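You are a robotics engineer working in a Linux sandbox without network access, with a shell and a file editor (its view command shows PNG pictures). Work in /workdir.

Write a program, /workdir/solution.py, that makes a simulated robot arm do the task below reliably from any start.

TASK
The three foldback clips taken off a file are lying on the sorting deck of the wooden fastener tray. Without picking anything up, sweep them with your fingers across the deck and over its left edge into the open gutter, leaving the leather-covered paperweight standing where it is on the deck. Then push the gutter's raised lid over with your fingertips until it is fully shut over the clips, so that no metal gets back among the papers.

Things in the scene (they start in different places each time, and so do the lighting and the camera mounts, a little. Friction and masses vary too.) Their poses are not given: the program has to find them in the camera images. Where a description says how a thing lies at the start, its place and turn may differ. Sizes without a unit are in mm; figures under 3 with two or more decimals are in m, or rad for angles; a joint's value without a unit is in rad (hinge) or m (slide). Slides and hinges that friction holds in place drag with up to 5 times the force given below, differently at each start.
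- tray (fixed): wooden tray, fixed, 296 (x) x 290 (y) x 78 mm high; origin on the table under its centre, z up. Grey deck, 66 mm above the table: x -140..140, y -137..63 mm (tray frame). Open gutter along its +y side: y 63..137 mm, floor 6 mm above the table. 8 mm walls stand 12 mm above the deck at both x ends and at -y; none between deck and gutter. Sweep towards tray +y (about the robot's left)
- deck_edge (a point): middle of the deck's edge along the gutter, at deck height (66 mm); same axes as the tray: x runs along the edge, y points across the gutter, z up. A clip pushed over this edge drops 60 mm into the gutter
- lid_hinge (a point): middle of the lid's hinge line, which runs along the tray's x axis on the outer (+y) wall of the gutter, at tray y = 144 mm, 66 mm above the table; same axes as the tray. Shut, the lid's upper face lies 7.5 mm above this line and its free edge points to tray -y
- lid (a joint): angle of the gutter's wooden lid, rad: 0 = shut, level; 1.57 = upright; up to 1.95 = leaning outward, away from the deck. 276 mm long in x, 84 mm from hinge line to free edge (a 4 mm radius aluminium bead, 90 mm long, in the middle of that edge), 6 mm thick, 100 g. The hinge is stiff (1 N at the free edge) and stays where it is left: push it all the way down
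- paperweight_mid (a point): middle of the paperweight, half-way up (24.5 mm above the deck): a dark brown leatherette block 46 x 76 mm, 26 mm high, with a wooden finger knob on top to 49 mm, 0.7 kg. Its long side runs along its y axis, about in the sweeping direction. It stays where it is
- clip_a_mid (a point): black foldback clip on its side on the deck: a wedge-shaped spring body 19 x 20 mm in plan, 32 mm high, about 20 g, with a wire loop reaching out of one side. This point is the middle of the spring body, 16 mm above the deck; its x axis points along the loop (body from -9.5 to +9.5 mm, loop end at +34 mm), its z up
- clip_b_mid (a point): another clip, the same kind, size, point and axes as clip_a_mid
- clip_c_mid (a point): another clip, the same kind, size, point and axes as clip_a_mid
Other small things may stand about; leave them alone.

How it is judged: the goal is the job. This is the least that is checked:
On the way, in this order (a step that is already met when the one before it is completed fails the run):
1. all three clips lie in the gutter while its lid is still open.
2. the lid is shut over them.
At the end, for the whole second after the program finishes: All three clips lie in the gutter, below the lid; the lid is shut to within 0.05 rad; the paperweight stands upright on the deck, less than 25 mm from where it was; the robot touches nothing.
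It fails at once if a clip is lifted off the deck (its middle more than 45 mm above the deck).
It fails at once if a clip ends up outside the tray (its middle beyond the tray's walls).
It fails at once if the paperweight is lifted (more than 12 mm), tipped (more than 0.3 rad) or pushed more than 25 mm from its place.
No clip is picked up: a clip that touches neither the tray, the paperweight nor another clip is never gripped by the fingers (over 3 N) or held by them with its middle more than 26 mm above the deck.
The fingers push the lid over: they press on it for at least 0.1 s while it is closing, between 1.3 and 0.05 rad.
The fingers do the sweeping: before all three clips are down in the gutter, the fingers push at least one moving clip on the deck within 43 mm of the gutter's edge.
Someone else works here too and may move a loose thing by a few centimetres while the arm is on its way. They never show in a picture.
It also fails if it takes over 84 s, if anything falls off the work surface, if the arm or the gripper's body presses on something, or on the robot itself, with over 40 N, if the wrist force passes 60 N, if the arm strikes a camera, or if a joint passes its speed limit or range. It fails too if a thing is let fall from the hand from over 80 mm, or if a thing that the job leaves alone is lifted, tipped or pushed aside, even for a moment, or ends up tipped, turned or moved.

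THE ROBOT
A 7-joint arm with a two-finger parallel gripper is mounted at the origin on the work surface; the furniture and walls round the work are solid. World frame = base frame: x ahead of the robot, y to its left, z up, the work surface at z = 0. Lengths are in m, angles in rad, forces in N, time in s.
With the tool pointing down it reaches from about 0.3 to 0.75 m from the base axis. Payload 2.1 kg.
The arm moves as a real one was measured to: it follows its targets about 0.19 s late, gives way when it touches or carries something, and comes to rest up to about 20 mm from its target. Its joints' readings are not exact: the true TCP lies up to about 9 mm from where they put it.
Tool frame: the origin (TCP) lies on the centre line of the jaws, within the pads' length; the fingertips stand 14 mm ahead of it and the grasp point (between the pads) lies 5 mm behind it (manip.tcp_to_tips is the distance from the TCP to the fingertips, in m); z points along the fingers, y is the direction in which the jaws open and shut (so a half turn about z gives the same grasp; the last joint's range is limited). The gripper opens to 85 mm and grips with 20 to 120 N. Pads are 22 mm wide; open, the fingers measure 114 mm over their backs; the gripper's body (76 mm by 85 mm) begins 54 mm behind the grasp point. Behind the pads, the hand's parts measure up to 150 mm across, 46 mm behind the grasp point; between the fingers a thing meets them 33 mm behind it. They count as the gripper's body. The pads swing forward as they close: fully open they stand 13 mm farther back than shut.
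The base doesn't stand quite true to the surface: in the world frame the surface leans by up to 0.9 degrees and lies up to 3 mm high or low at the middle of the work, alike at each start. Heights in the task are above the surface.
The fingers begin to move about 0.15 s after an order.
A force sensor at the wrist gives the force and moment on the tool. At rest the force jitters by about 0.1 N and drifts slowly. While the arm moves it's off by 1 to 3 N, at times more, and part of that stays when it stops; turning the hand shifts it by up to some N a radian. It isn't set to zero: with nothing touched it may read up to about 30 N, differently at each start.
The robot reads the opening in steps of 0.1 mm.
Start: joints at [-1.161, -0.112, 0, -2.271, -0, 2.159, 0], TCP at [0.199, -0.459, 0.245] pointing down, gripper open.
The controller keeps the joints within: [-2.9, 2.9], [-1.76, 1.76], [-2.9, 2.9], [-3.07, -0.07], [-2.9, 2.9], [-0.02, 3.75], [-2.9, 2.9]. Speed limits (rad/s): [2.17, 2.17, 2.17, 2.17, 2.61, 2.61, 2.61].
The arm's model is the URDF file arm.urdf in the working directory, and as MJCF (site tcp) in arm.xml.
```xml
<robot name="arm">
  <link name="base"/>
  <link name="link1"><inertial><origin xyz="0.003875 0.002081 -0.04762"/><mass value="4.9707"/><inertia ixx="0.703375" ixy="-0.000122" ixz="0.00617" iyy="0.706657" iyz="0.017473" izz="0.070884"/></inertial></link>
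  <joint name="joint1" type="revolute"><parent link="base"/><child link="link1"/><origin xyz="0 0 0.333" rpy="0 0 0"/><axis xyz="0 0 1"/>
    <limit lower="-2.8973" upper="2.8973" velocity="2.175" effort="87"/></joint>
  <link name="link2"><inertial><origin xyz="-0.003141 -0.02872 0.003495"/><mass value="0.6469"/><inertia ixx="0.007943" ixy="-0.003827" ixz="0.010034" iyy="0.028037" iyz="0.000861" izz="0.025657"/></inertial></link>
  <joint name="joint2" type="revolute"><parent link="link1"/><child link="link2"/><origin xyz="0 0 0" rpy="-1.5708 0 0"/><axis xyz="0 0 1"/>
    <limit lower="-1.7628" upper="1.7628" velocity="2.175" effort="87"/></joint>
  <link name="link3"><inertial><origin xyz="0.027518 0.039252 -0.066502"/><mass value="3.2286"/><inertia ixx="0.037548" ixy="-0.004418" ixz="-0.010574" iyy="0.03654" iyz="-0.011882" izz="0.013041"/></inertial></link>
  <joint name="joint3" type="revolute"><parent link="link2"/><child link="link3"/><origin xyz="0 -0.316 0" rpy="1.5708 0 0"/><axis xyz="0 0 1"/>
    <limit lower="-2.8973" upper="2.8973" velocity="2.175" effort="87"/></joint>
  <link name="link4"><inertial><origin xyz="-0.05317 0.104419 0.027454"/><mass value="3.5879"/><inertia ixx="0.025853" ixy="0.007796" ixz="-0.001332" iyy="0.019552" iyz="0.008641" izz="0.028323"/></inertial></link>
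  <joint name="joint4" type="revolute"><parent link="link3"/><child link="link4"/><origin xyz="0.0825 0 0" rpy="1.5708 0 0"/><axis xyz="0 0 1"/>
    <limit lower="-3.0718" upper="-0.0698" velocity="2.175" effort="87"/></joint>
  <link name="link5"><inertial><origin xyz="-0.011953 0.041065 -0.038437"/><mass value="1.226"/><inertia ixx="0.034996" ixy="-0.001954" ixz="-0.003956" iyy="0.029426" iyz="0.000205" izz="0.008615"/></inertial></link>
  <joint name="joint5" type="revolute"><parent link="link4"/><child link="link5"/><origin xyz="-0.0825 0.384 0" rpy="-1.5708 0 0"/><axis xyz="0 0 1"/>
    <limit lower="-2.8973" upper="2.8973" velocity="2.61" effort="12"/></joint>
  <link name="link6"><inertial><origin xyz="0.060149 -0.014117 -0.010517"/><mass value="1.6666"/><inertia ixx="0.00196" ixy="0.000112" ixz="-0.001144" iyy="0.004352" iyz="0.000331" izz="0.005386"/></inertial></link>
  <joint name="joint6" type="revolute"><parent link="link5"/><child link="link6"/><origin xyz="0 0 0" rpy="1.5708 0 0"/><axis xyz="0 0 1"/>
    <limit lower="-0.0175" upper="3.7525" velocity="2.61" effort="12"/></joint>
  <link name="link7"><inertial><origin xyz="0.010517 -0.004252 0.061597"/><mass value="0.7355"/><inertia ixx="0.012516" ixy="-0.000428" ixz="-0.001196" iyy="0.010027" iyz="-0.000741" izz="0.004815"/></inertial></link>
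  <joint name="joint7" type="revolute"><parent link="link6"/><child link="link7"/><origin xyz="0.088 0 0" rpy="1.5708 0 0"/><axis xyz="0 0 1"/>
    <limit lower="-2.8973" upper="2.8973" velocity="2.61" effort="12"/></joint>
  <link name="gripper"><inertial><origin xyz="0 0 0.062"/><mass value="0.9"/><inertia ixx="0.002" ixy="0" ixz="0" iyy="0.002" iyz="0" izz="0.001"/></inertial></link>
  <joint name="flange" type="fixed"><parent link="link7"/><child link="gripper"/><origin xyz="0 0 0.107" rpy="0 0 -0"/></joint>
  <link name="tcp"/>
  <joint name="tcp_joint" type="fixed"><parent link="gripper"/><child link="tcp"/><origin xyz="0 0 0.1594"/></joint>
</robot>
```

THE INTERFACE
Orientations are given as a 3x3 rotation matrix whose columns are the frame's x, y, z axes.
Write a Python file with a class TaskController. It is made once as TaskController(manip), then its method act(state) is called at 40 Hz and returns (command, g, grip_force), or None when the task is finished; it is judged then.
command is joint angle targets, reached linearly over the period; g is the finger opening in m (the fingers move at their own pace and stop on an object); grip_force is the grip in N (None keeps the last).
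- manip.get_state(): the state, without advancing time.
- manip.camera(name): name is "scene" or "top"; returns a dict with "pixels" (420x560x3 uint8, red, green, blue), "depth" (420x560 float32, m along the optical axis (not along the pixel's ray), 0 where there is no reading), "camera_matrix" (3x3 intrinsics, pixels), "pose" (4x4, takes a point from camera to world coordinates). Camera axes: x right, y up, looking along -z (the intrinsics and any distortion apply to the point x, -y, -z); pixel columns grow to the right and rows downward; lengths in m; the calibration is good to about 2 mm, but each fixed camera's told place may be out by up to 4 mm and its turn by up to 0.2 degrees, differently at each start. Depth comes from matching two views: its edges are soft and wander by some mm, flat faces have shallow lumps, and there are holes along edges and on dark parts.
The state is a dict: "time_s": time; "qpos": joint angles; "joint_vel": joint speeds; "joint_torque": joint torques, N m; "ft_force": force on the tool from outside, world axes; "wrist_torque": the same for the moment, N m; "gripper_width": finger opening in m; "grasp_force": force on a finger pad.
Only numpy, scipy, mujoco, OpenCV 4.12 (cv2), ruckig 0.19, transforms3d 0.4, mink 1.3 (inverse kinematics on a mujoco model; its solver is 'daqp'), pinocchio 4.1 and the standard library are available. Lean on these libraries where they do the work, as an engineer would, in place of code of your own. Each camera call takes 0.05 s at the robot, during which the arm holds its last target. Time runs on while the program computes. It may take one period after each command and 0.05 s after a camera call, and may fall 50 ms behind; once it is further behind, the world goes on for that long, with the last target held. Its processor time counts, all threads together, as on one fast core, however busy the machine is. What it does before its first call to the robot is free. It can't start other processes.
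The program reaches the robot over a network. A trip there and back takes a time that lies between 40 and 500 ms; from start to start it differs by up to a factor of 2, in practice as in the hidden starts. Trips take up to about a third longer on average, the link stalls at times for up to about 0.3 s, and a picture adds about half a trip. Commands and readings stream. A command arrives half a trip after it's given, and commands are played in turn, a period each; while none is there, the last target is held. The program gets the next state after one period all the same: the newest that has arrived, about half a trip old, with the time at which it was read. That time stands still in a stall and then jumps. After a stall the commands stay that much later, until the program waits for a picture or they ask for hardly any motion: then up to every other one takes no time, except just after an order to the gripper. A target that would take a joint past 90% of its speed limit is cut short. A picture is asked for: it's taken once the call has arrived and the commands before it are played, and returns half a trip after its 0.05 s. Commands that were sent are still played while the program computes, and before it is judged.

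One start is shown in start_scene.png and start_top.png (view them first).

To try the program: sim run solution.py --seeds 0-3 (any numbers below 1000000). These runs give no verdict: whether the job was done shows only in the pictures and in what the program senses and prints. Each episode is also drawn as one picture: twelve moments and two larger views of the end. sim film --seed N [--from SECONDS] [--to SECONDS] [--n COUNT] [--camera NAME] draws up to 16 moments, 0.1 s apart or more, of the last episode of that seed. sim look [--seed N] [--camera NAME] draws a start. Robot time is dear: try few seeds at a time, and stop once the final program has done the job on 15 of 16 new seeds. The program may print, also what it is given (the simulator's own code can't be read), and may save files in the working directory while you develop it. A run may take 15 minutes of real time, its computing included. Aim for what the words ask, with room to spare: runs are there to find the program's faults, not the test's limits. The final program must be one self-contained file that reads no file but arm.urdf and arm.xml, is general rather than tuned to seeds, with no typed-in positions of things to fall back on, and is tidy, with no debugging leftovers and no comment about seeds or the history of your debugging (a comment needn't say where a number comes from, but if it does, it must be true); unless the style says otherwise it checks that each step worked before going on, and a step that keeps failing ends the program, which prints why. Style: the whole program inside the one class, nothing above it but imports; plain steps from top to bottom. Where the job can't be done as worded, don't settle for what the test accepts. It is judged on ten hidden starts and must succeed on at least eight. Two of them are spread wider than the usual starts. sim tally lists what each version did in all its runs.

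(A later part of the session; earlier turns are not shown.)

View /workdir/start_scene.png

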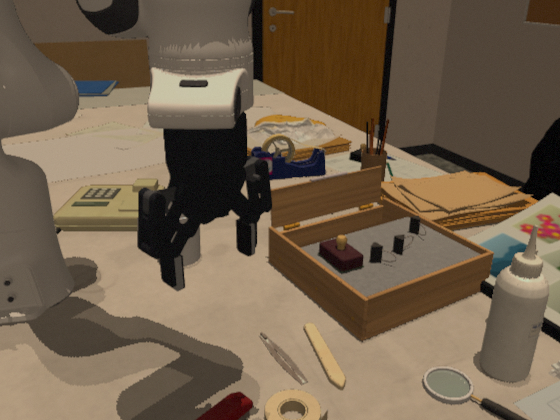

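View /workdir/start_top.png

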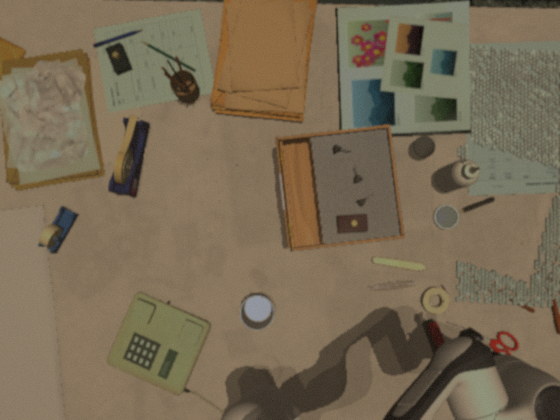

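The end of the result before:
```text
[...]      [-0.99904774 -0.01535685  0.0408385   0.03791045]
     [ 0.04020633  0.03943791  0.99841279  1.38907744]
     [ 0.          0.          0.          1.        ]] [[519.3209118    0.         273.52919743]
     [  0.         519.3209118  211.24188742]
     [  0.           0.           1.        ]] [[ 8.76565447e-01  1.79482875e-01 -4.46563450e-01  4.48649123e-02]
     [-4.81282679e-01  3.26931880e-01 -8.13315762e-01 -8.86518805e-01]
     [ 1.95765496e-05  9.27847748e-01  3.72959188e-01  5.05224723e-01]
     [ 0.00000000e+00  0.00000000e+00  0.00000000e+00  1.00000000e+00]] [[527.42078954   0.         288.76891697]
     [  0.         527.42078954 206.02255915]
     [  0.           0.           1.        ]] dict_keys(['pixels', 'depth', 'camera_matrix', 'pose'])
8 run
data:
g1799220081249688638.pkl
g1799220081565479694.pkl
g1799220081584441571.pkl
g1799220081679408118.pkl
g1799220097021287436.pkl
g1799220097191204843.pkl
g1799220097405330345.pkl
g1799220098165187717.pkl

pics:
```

```bash
cd /workdir; cat > dev/v.py <<'E'
import pickle,glob,numpy as np,cv2
def cloud(c):
    K=c['camera_matrix'];d=c['depth'];v,u=np.mgrid[:420,:560]
    p=np.stack([(u-K[0,2])/K[0,0]*d,-(v-K[1,2])/K[1,1]*d,-d],-1)
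    return p@c['pose'][:3,:3].T+c['pose'][:3,3]
rows=[];rows2=[];full=[]
for f in sorted(glob.glob('data/g*.pkl')):
    d=pickle.load(open(f,'rb'));c=d['top'][0];print(d['tips'])
    P=cloud(c);z=P[...,2];h=cv2.applyColorMap(np.clip(z/0.16*255,0,255).astype('u1'),cv2.COLORMAP_TURBO);h[c['depth']==0]=0
    s=np.s_[90:290,240:440]
    rows.append(np.vstack([cv2.resize(a[s],None,fx=2.4,fy=2.4,interpolation=cv2.INTER_NEAREST) for a in (c['pixels'][...,::-1],h)]))
    c=d['scene'][0]
    P=cloud(c);z=P[...,2];h=cv2.applyColorMap(np.clip(z/0.16*255,0,255).astype('u1'),cv2.COLORMAP_TURBO);h[c['depth']==0]=0
    s=np.s_[140:360,230:530]
    rows2.append(np.vstack([cv2.resize(a[s],None,fx=1.6,fy=1.6,interpolation=cv2.INTER_NEAREST) for a in (c['pixels'][...,::-1],h)]))
cv2.imwrite('dev/t0.png',np.hstack(rows[:4]));cv2.imwrite('dev/t1.png',np.hstack(rows[4:8]))
cv2.imwrite('dev/s.png',np.vstack([np.hstack(rows2[:4]),np.hstack(rows2[4:8])]))
E
python dev/v.py
```

View /workdir/dev/t0.png

View /workdir/dev/t1.png

View /workdir/dev/s.png

```text
0.014
0.014
0.014
0.014
0.014
0.014
0.014
0.014
```

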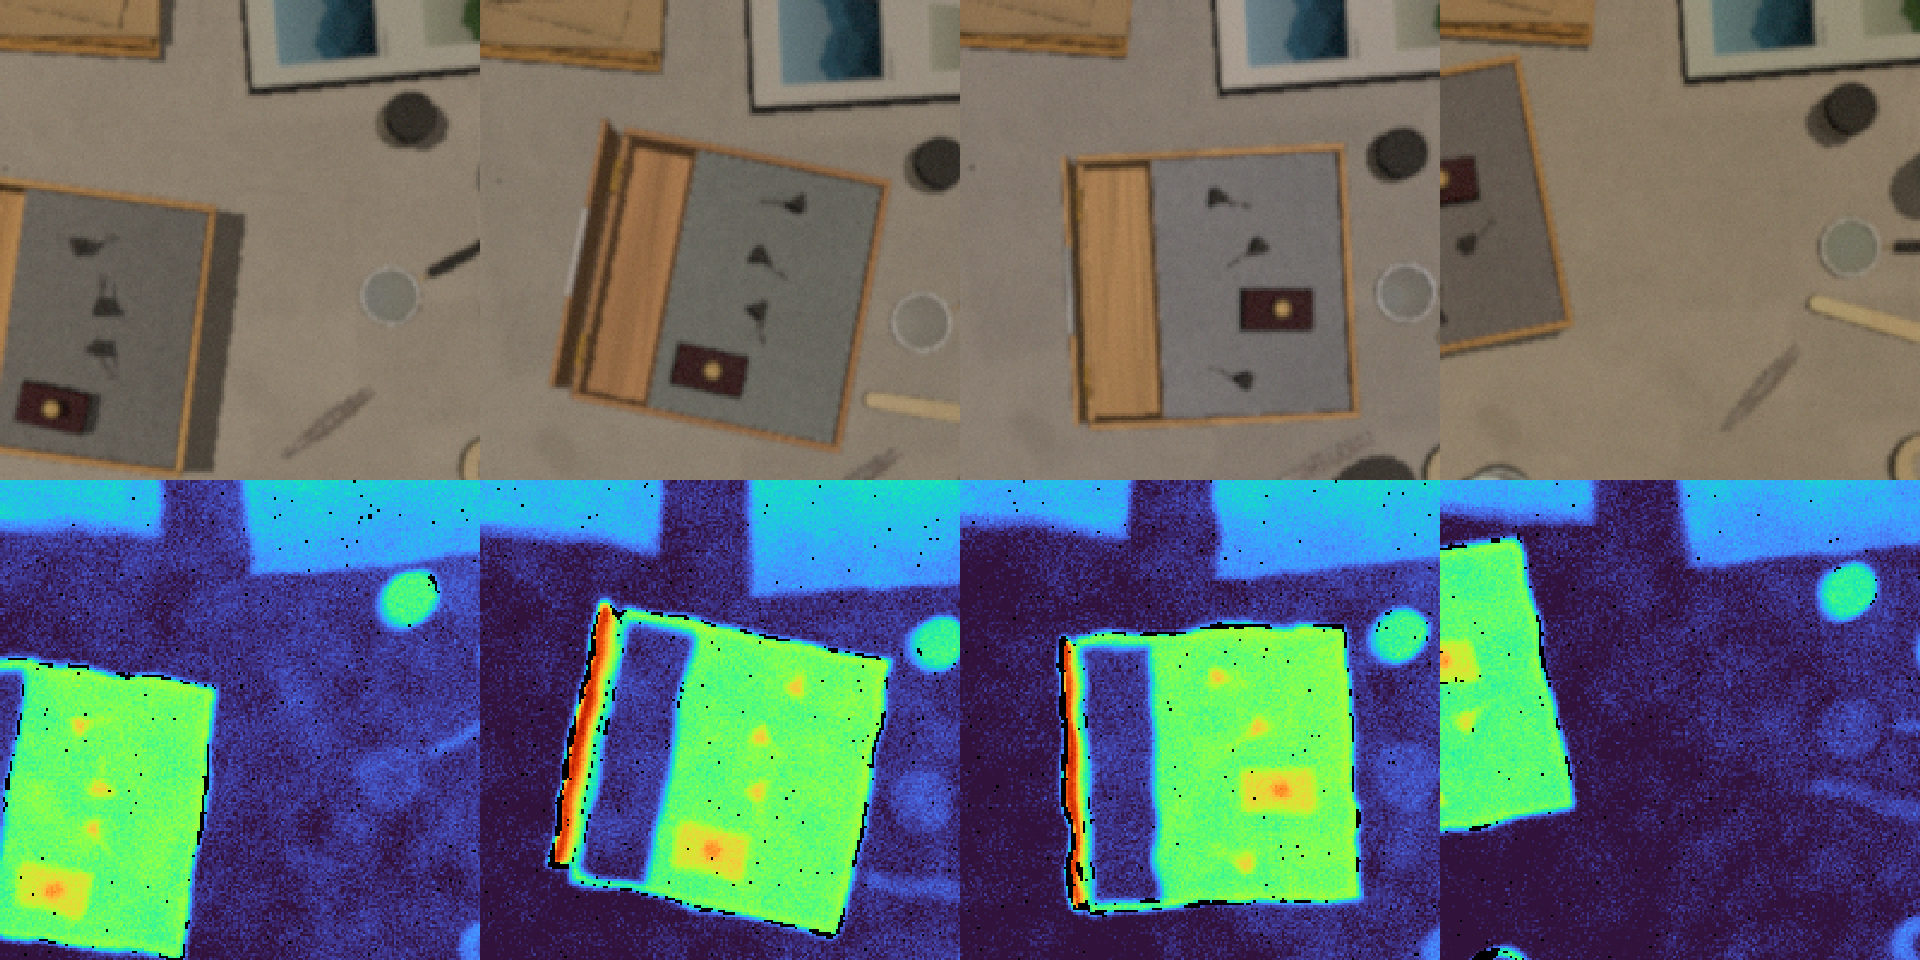

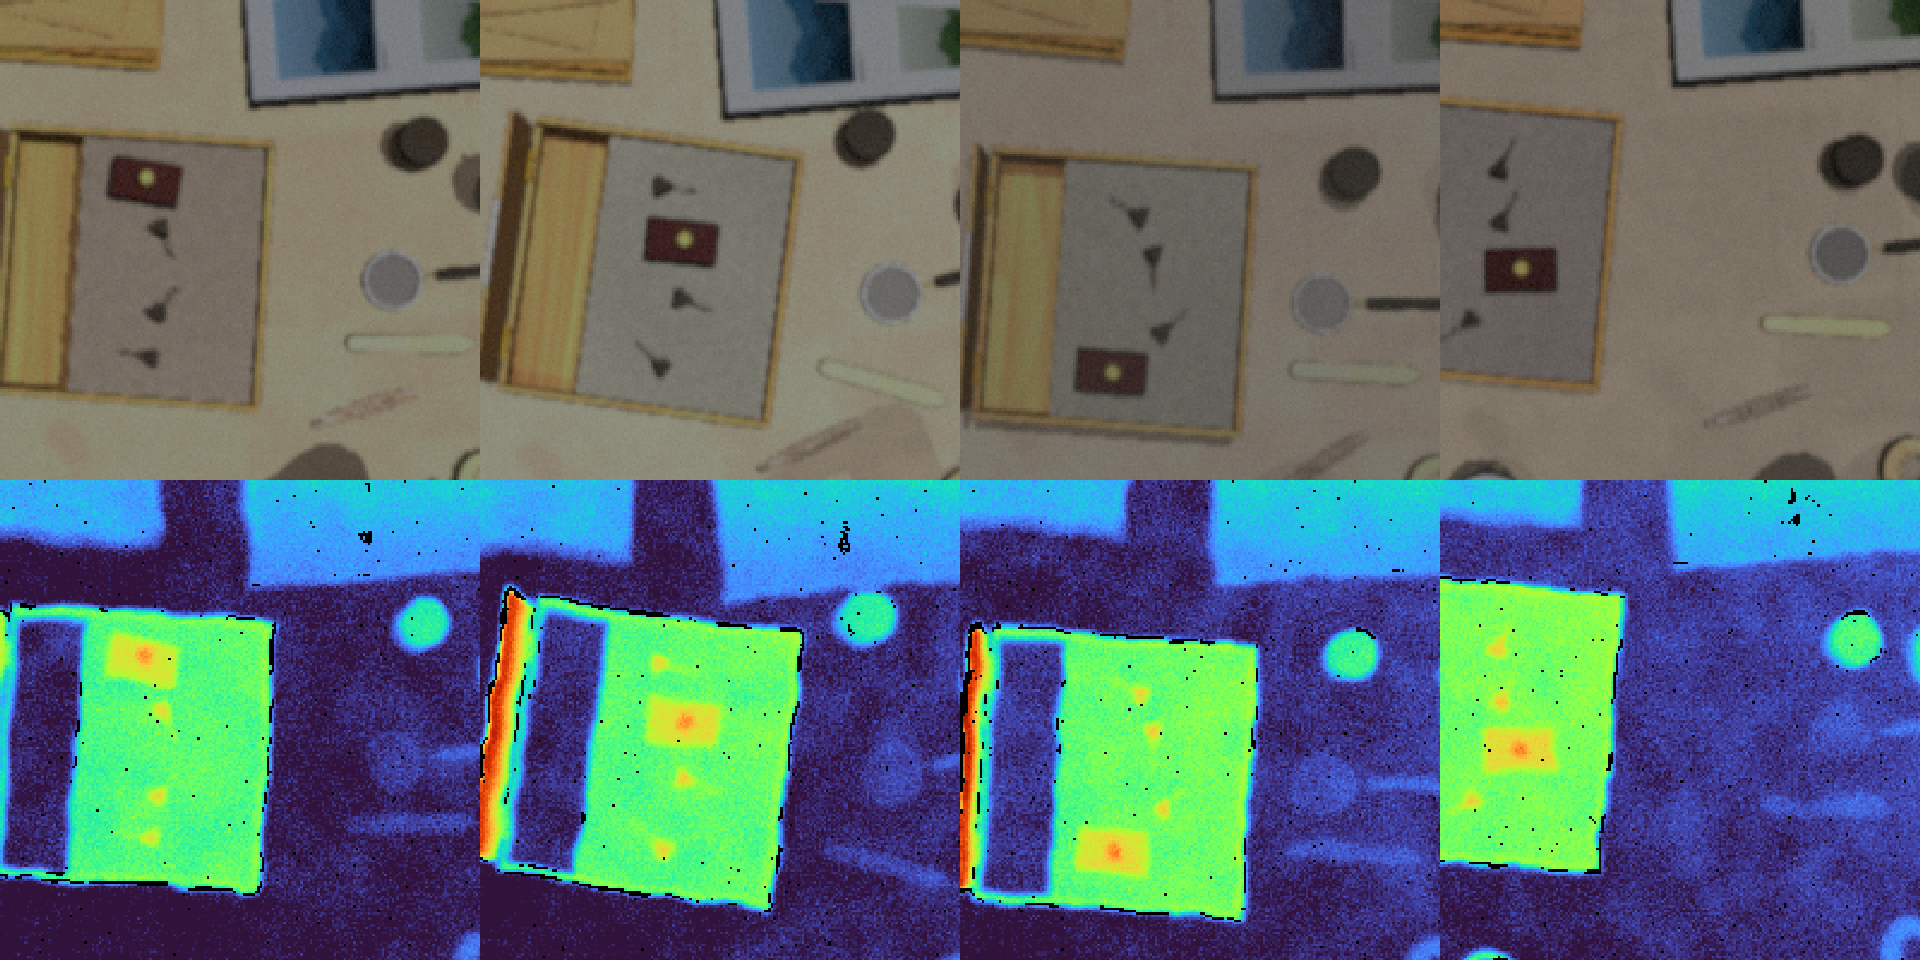

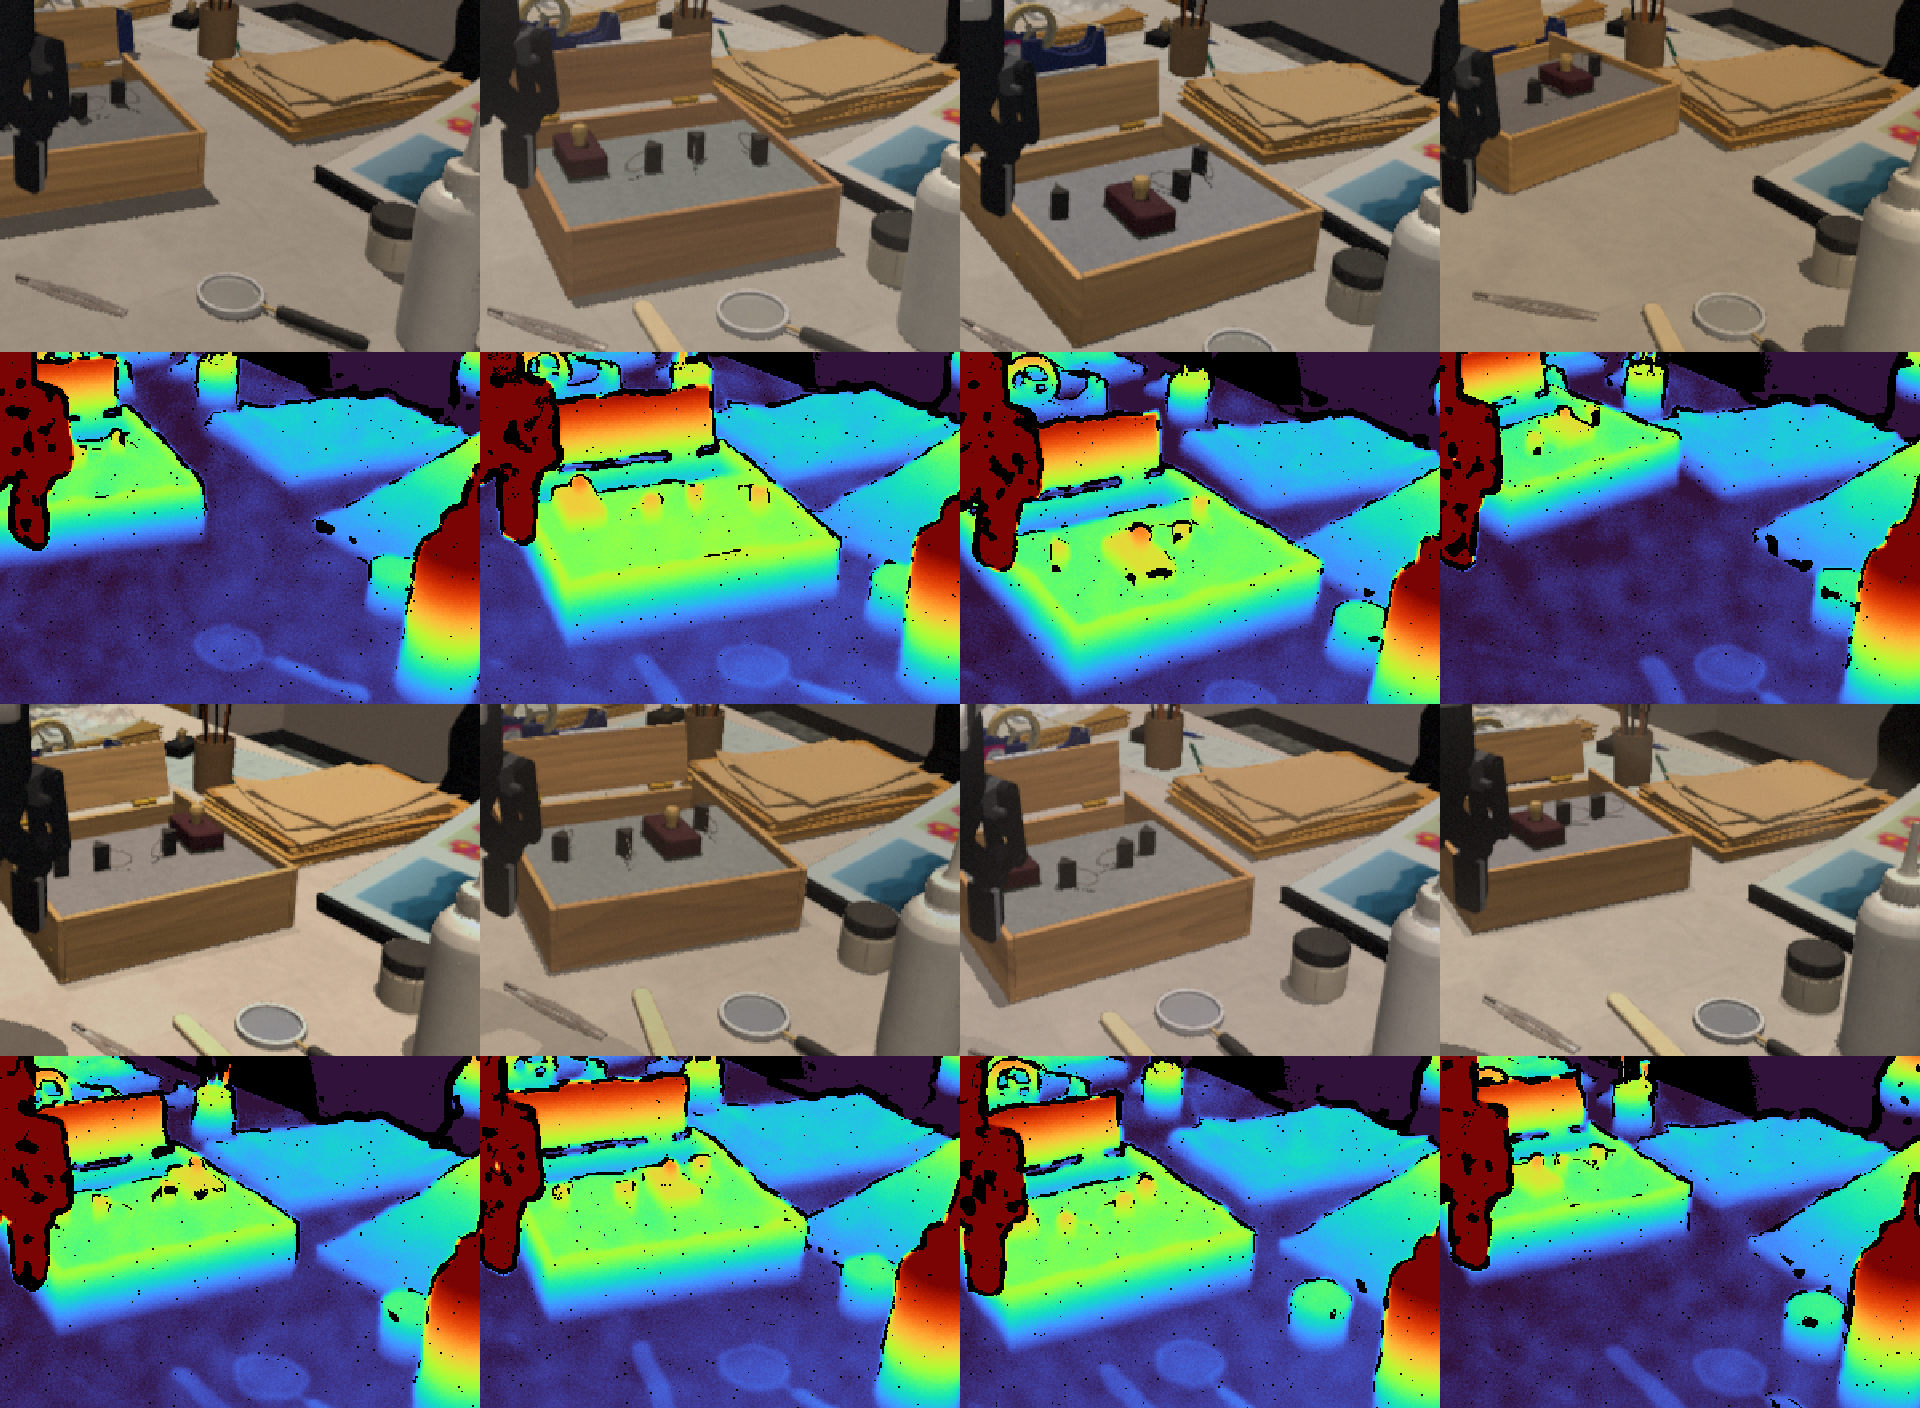

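```bash
cd /workdir; cat > dev/v2.py <<'E'
import pickle,glob,numpy as np,cv2
exec(open('dev/v.py').read().split('rows=[]')[0])
out=[]
for f in sorted(glob.glob('data/g*.pkl')):
    d=pickle.load(open(f,'rb'))
    H=np.zeros((330,500))
    for n in('top','scene'):
        c=d[n][0];P=cloud(c)[c['depth']>0]
        i=((0.95-P[:,0])/.003).astype(int);j=((0.75-P[:,1])/.003).astype(int);k=(i>=0)&(i<330)&(j>=0)&(j<500)
        np.maximum.at(H,(i[k],j[k]),P[k,2])
    h=cv2.applyColorMap(np.clip(H/0.3*255,0,255).astype('u1'),cv2.COLORMAP_TURBO)
    for x in np.arange(0,.95,.2):cv2.line(h,(0,int((.95-x)/.003)),(500,int((.95-x)/.003)),(90,90,90))
    for y in np.arange(-.6,.7,.2):cv2.line(h,(int((.75-y)/.003),0),(int((.75-y)/.003),330),(90,90,90))
    out.append(h)
cv2.imwrite('dev/h.png',np.vstack([np.hstack(out[:4]),np.hstack(out[4:])]))
E
python dev/v2.py
cat > dev/track.py <<'E'
import numpy as np, pickle, time, mujoco
class TaskController:
    def __init__(s, manip):
        s.m=mujoco.MjModel.from_xml_path('arm.xml'); s.d=mujoco.MjData(s.m)
        s.man=manip; s.q=np.array([-1.161, -0.112, 0, -2.271, -0, 2.159, 0]); s.q0=s.q.copy(); s.log=[]; s.g=s.run(); s.pics=[]
    def fk(s,q):
        s.d.qpos[:]=q; mujoco.mj_kinematics(s.m,s.d); mujoco.mj_comPos(s.m,s.d)
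        return s.d.site_xpos[0].copy(), s.d.site_xmat[0].reshape(3,3).copy()
    def ik(s,p,yaw):
        q=s.q.copy(); c,n=np.cos(yaw),np.sin(yaw); R=np.array([[c,n,0],[n,-c,0],[0,0,-1]])
        for _ in range(4):
            x,M=s.fk(q); J=np.zeros((6,7)); mujoco.mj_jacSite(s.m,s.d,J[:3],J[3:],0)
            e=np.r_[p-x,0.5*np.cross(M.T,R.T).sum(0)]
            k=[0,1,3,4,5,6]; q[k]+=np.linalg.solve(J[:,k],e)
        return q
    def mv(s,p,yaw,T,hold=1.0):
        a=np.r_[s.p,s.yaw]; b=np.r_[p,yaw]
        for i in range(int((T+hold)*40)):
            u=min(1,(i+1)/40/T); u=u**3*(10-15*u+6*u*u); x=a+(b-a)*u; s.p=x[:3]; s.yaw=x[3]; s.q=s.ik(s.p,s.yaw); yield
    def run(s):
        s.p,R=s.fk(s.q); s.yaw=np.arctan2(R[1,0],R[0,0]); print(s.p,s.yaw)
        Y=-np.pi/2
        yield from s.mv([.35,-.25,.3],Y,1.5,0)
        yield from s.mv([.52,-.05,.25],Y,1.5)
        s.pics.append(s.man.camera('scene'));s.pics.append(s.man.camera('top'))
        yield from s.mv([.52,-.05,.2],Y,1.0)
        yield from s.mv([.52,.12,.2],Y,2.5)
        yield from s.mv([.52,-.05,.2],Y,1.5)
        yield from s.mv([.56,-.05,.2],Y,3)
        yield from s.mv([.52,-.05,.2],Y,3)
        yield from s.mv([.52,-.05,.24],Y,3)
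        yield from s.mv([.4,-.25,.3],Y,1.2)
        s.pics.append(s.man.camera('scene'));s.pics.append(s.man.camera('top'))
    def act(s,st):
        try: next(s.g)
        except StopIteration:
            pickle.dump((s.log,s.pics),open('/workdir/data/track%d.pkl'%time.time_ns(),'wb')); return None
        s.log.append(dict(st,cmd=s.q.copy(),p=s.p.copy(),x=s.fk(st['qpos'])[0]))
        return s.q,0.012,20
E
sim run dev/track.py --seeds 1-2
cat > dev/pt.py <<'E'
import pickle,glob,numpy as np,matplotlib.pyplot as plt
fig,ax=plt.subplots(5,2,figsize=(20,14))
for k,f in enumerate(sorted(glob.glob('data/track*'))[-2:]):
    L,pics=pickle.load(open(f,'rb'));g=lambda n:np.array([l[n] for l in L]);t=np.arange(len(L))/40
    ax[0,k].plot(t,g('p'));ax[0,k].plot(t,g('x'),'--')
    ax[1,k].plot(t,1000*(g('x')-g('p')));ax[1,k].set_ylim(-30,30);ax[1,k].grid()
    ax[2,k].plot(t,g('qpos')-g('cmd'));ax[2,k].set_ylim(-.06,.06);ax[2,k].grid();ax[2,k].legend(range(1,8))
    ax[3,k].plot(t,g('ft_force')-g('ft_force')[0]);ax[4,k].plot(t,g('time_s')-t)
plt.tight_layout();plt.savefig('dev/p.png',dpi=90)
E
python dev/pt.py
```

View /workdir/dev/h.png

```text
seed 1: ran (28.32 s)
  peaks (forces smoothed over 0.04 s; joint_speed as a share of its limit): {'wrist_N': 1.8, 'joint_speed': 0.46}
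  printed:
    [ 0.19917754 -0.45851326  0.24540665] -1.1609991789211744
seed 2: ran (28.3 s)
  peaks (forces smoothed over 0.04 s; joint_speed as a share of its limit): {'wrist_N': 2.77, 'joint_speed': 0.46}
  printed:
    [ 0.19917754 -0.45851326  0.24540665] -1.1609991789211744
seed 1 drawn, picture: /workdir/pics/film_10_1.png
seed 2 drawn, picture: /workdir/pics/film_10_2.png
2 run
Traceback (most recent call last):
  File "/workdir/dev/pt.py", line 1, in <module>
    import pickle,glob,numpy as np,matplotlib.pyplot as plt
ModuleNotFoundError: No module named 'matplotlib'
```

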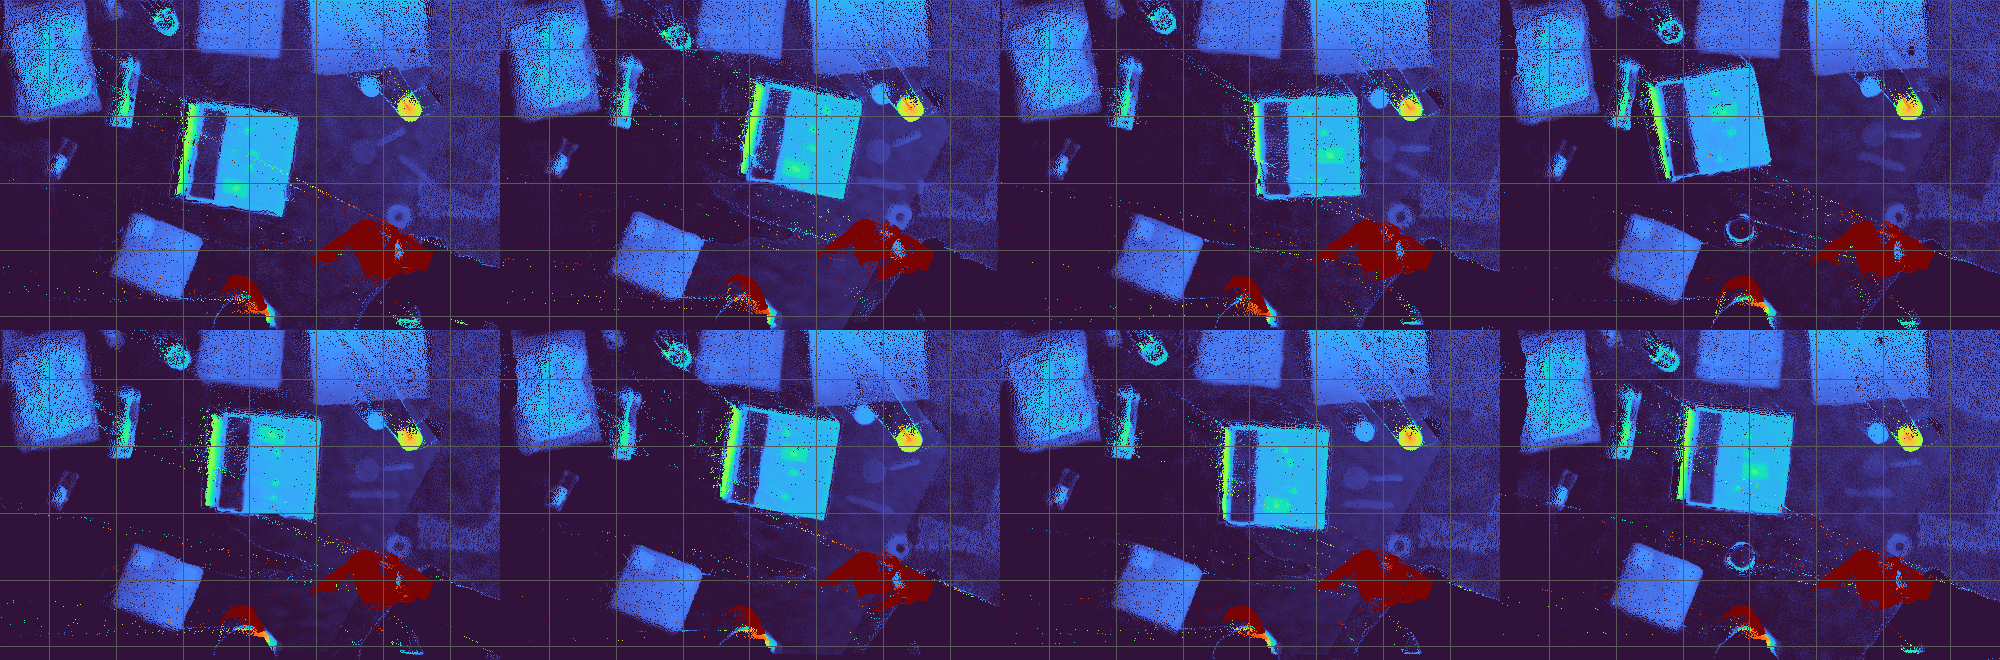

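```bash
cd /workdir; cat > dev/plot.py <<'E'
import numpy as np,cv2
C=[(0,0,220),(0,150,0),(220,0,0),(0,160,200),(180,0,180),(160,160,0),(0,0,0)]
def panel(t,Y,name,lim=None,W=1800,H=230):
    Y=np.asarray(Y).reshape(len(t),-1);im=np.full((H,W,3),255,'u1');lo,hi=lim or (Y.min(),Y.max()+1e-9)
    X=lambda t_:(50+(t_-t[0])/(t[-1]-t[0])*(W-60));V=lambda y:H-15-(np.clip(y,lo,hi)-lo)/(hi-lo)*(H-25)
    for y in np.linspace(lo,hi,7):cv2.line(im,(50,int(V(y))),(W,int(V(y))),(215,)*3);cv2.putText(im,'%.3g'%y,(0,int(V(y))+4),0,.4,(0,0,0))
    for x in np.arange(np.ceil(t[0]),t[-1],1):cv2.line(im,(int(X(x)),0),(int(X(x)),H-12),(225,)*3);cv2.putText(im,'%d'%x,(int(X(x))-4,H-2),0,.35,(0,0,0))
    for k in range(Y.shape[1]):cv2.polylines(im,[np.c_[X(t),V(Y[:,k])].astype('i4')],False,C[k%7],1,cv2.LINE_AA)
    cv2.putText(im,name,(60,15),0,.5,(0,0,0));return im
E
cat > dev/pt.py <<'E'
import pickle,glob,numpy as np,cv2
from plot import panel
o=[]
for k,f in enumerate(sorted(glob.glob('data/track*'))[-2:]):
    L,pics=pickle.load(open(f,'rb'));g=lambda n:np.array([l[n] for l in L]);t=np.arange(len(L))/40
    if k==0:o+=[panel(t,np.c_[g('p'),g('x')],'p')]
    o+=[panel(t,1000*(g('x')-g('p')),'err',(-30,30)),panel(t,g('qpos')-g('cmd'),'q',(-.06,.06)),panel(t,g('ft_force')-g('ft_force')[0],'F',H=130),panel(t,g('time_s')-t,'time',H=90)]
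cv2.imwrite('dev/p.png',np.vstack(o))
cv2.imwrite('dev/q.png',cv2.resize(np.vstack([np.hstack([p['pixels'][...,::-1] for p in pics[i:i+2]]) for i in (0,2)]),None,fx=1.5,fy=1.5))
E
python dev/pt.py
```

View /workdir/dev/p.png

View /workdir/dev/q.png

View /workdir/pics/film_10_1.png

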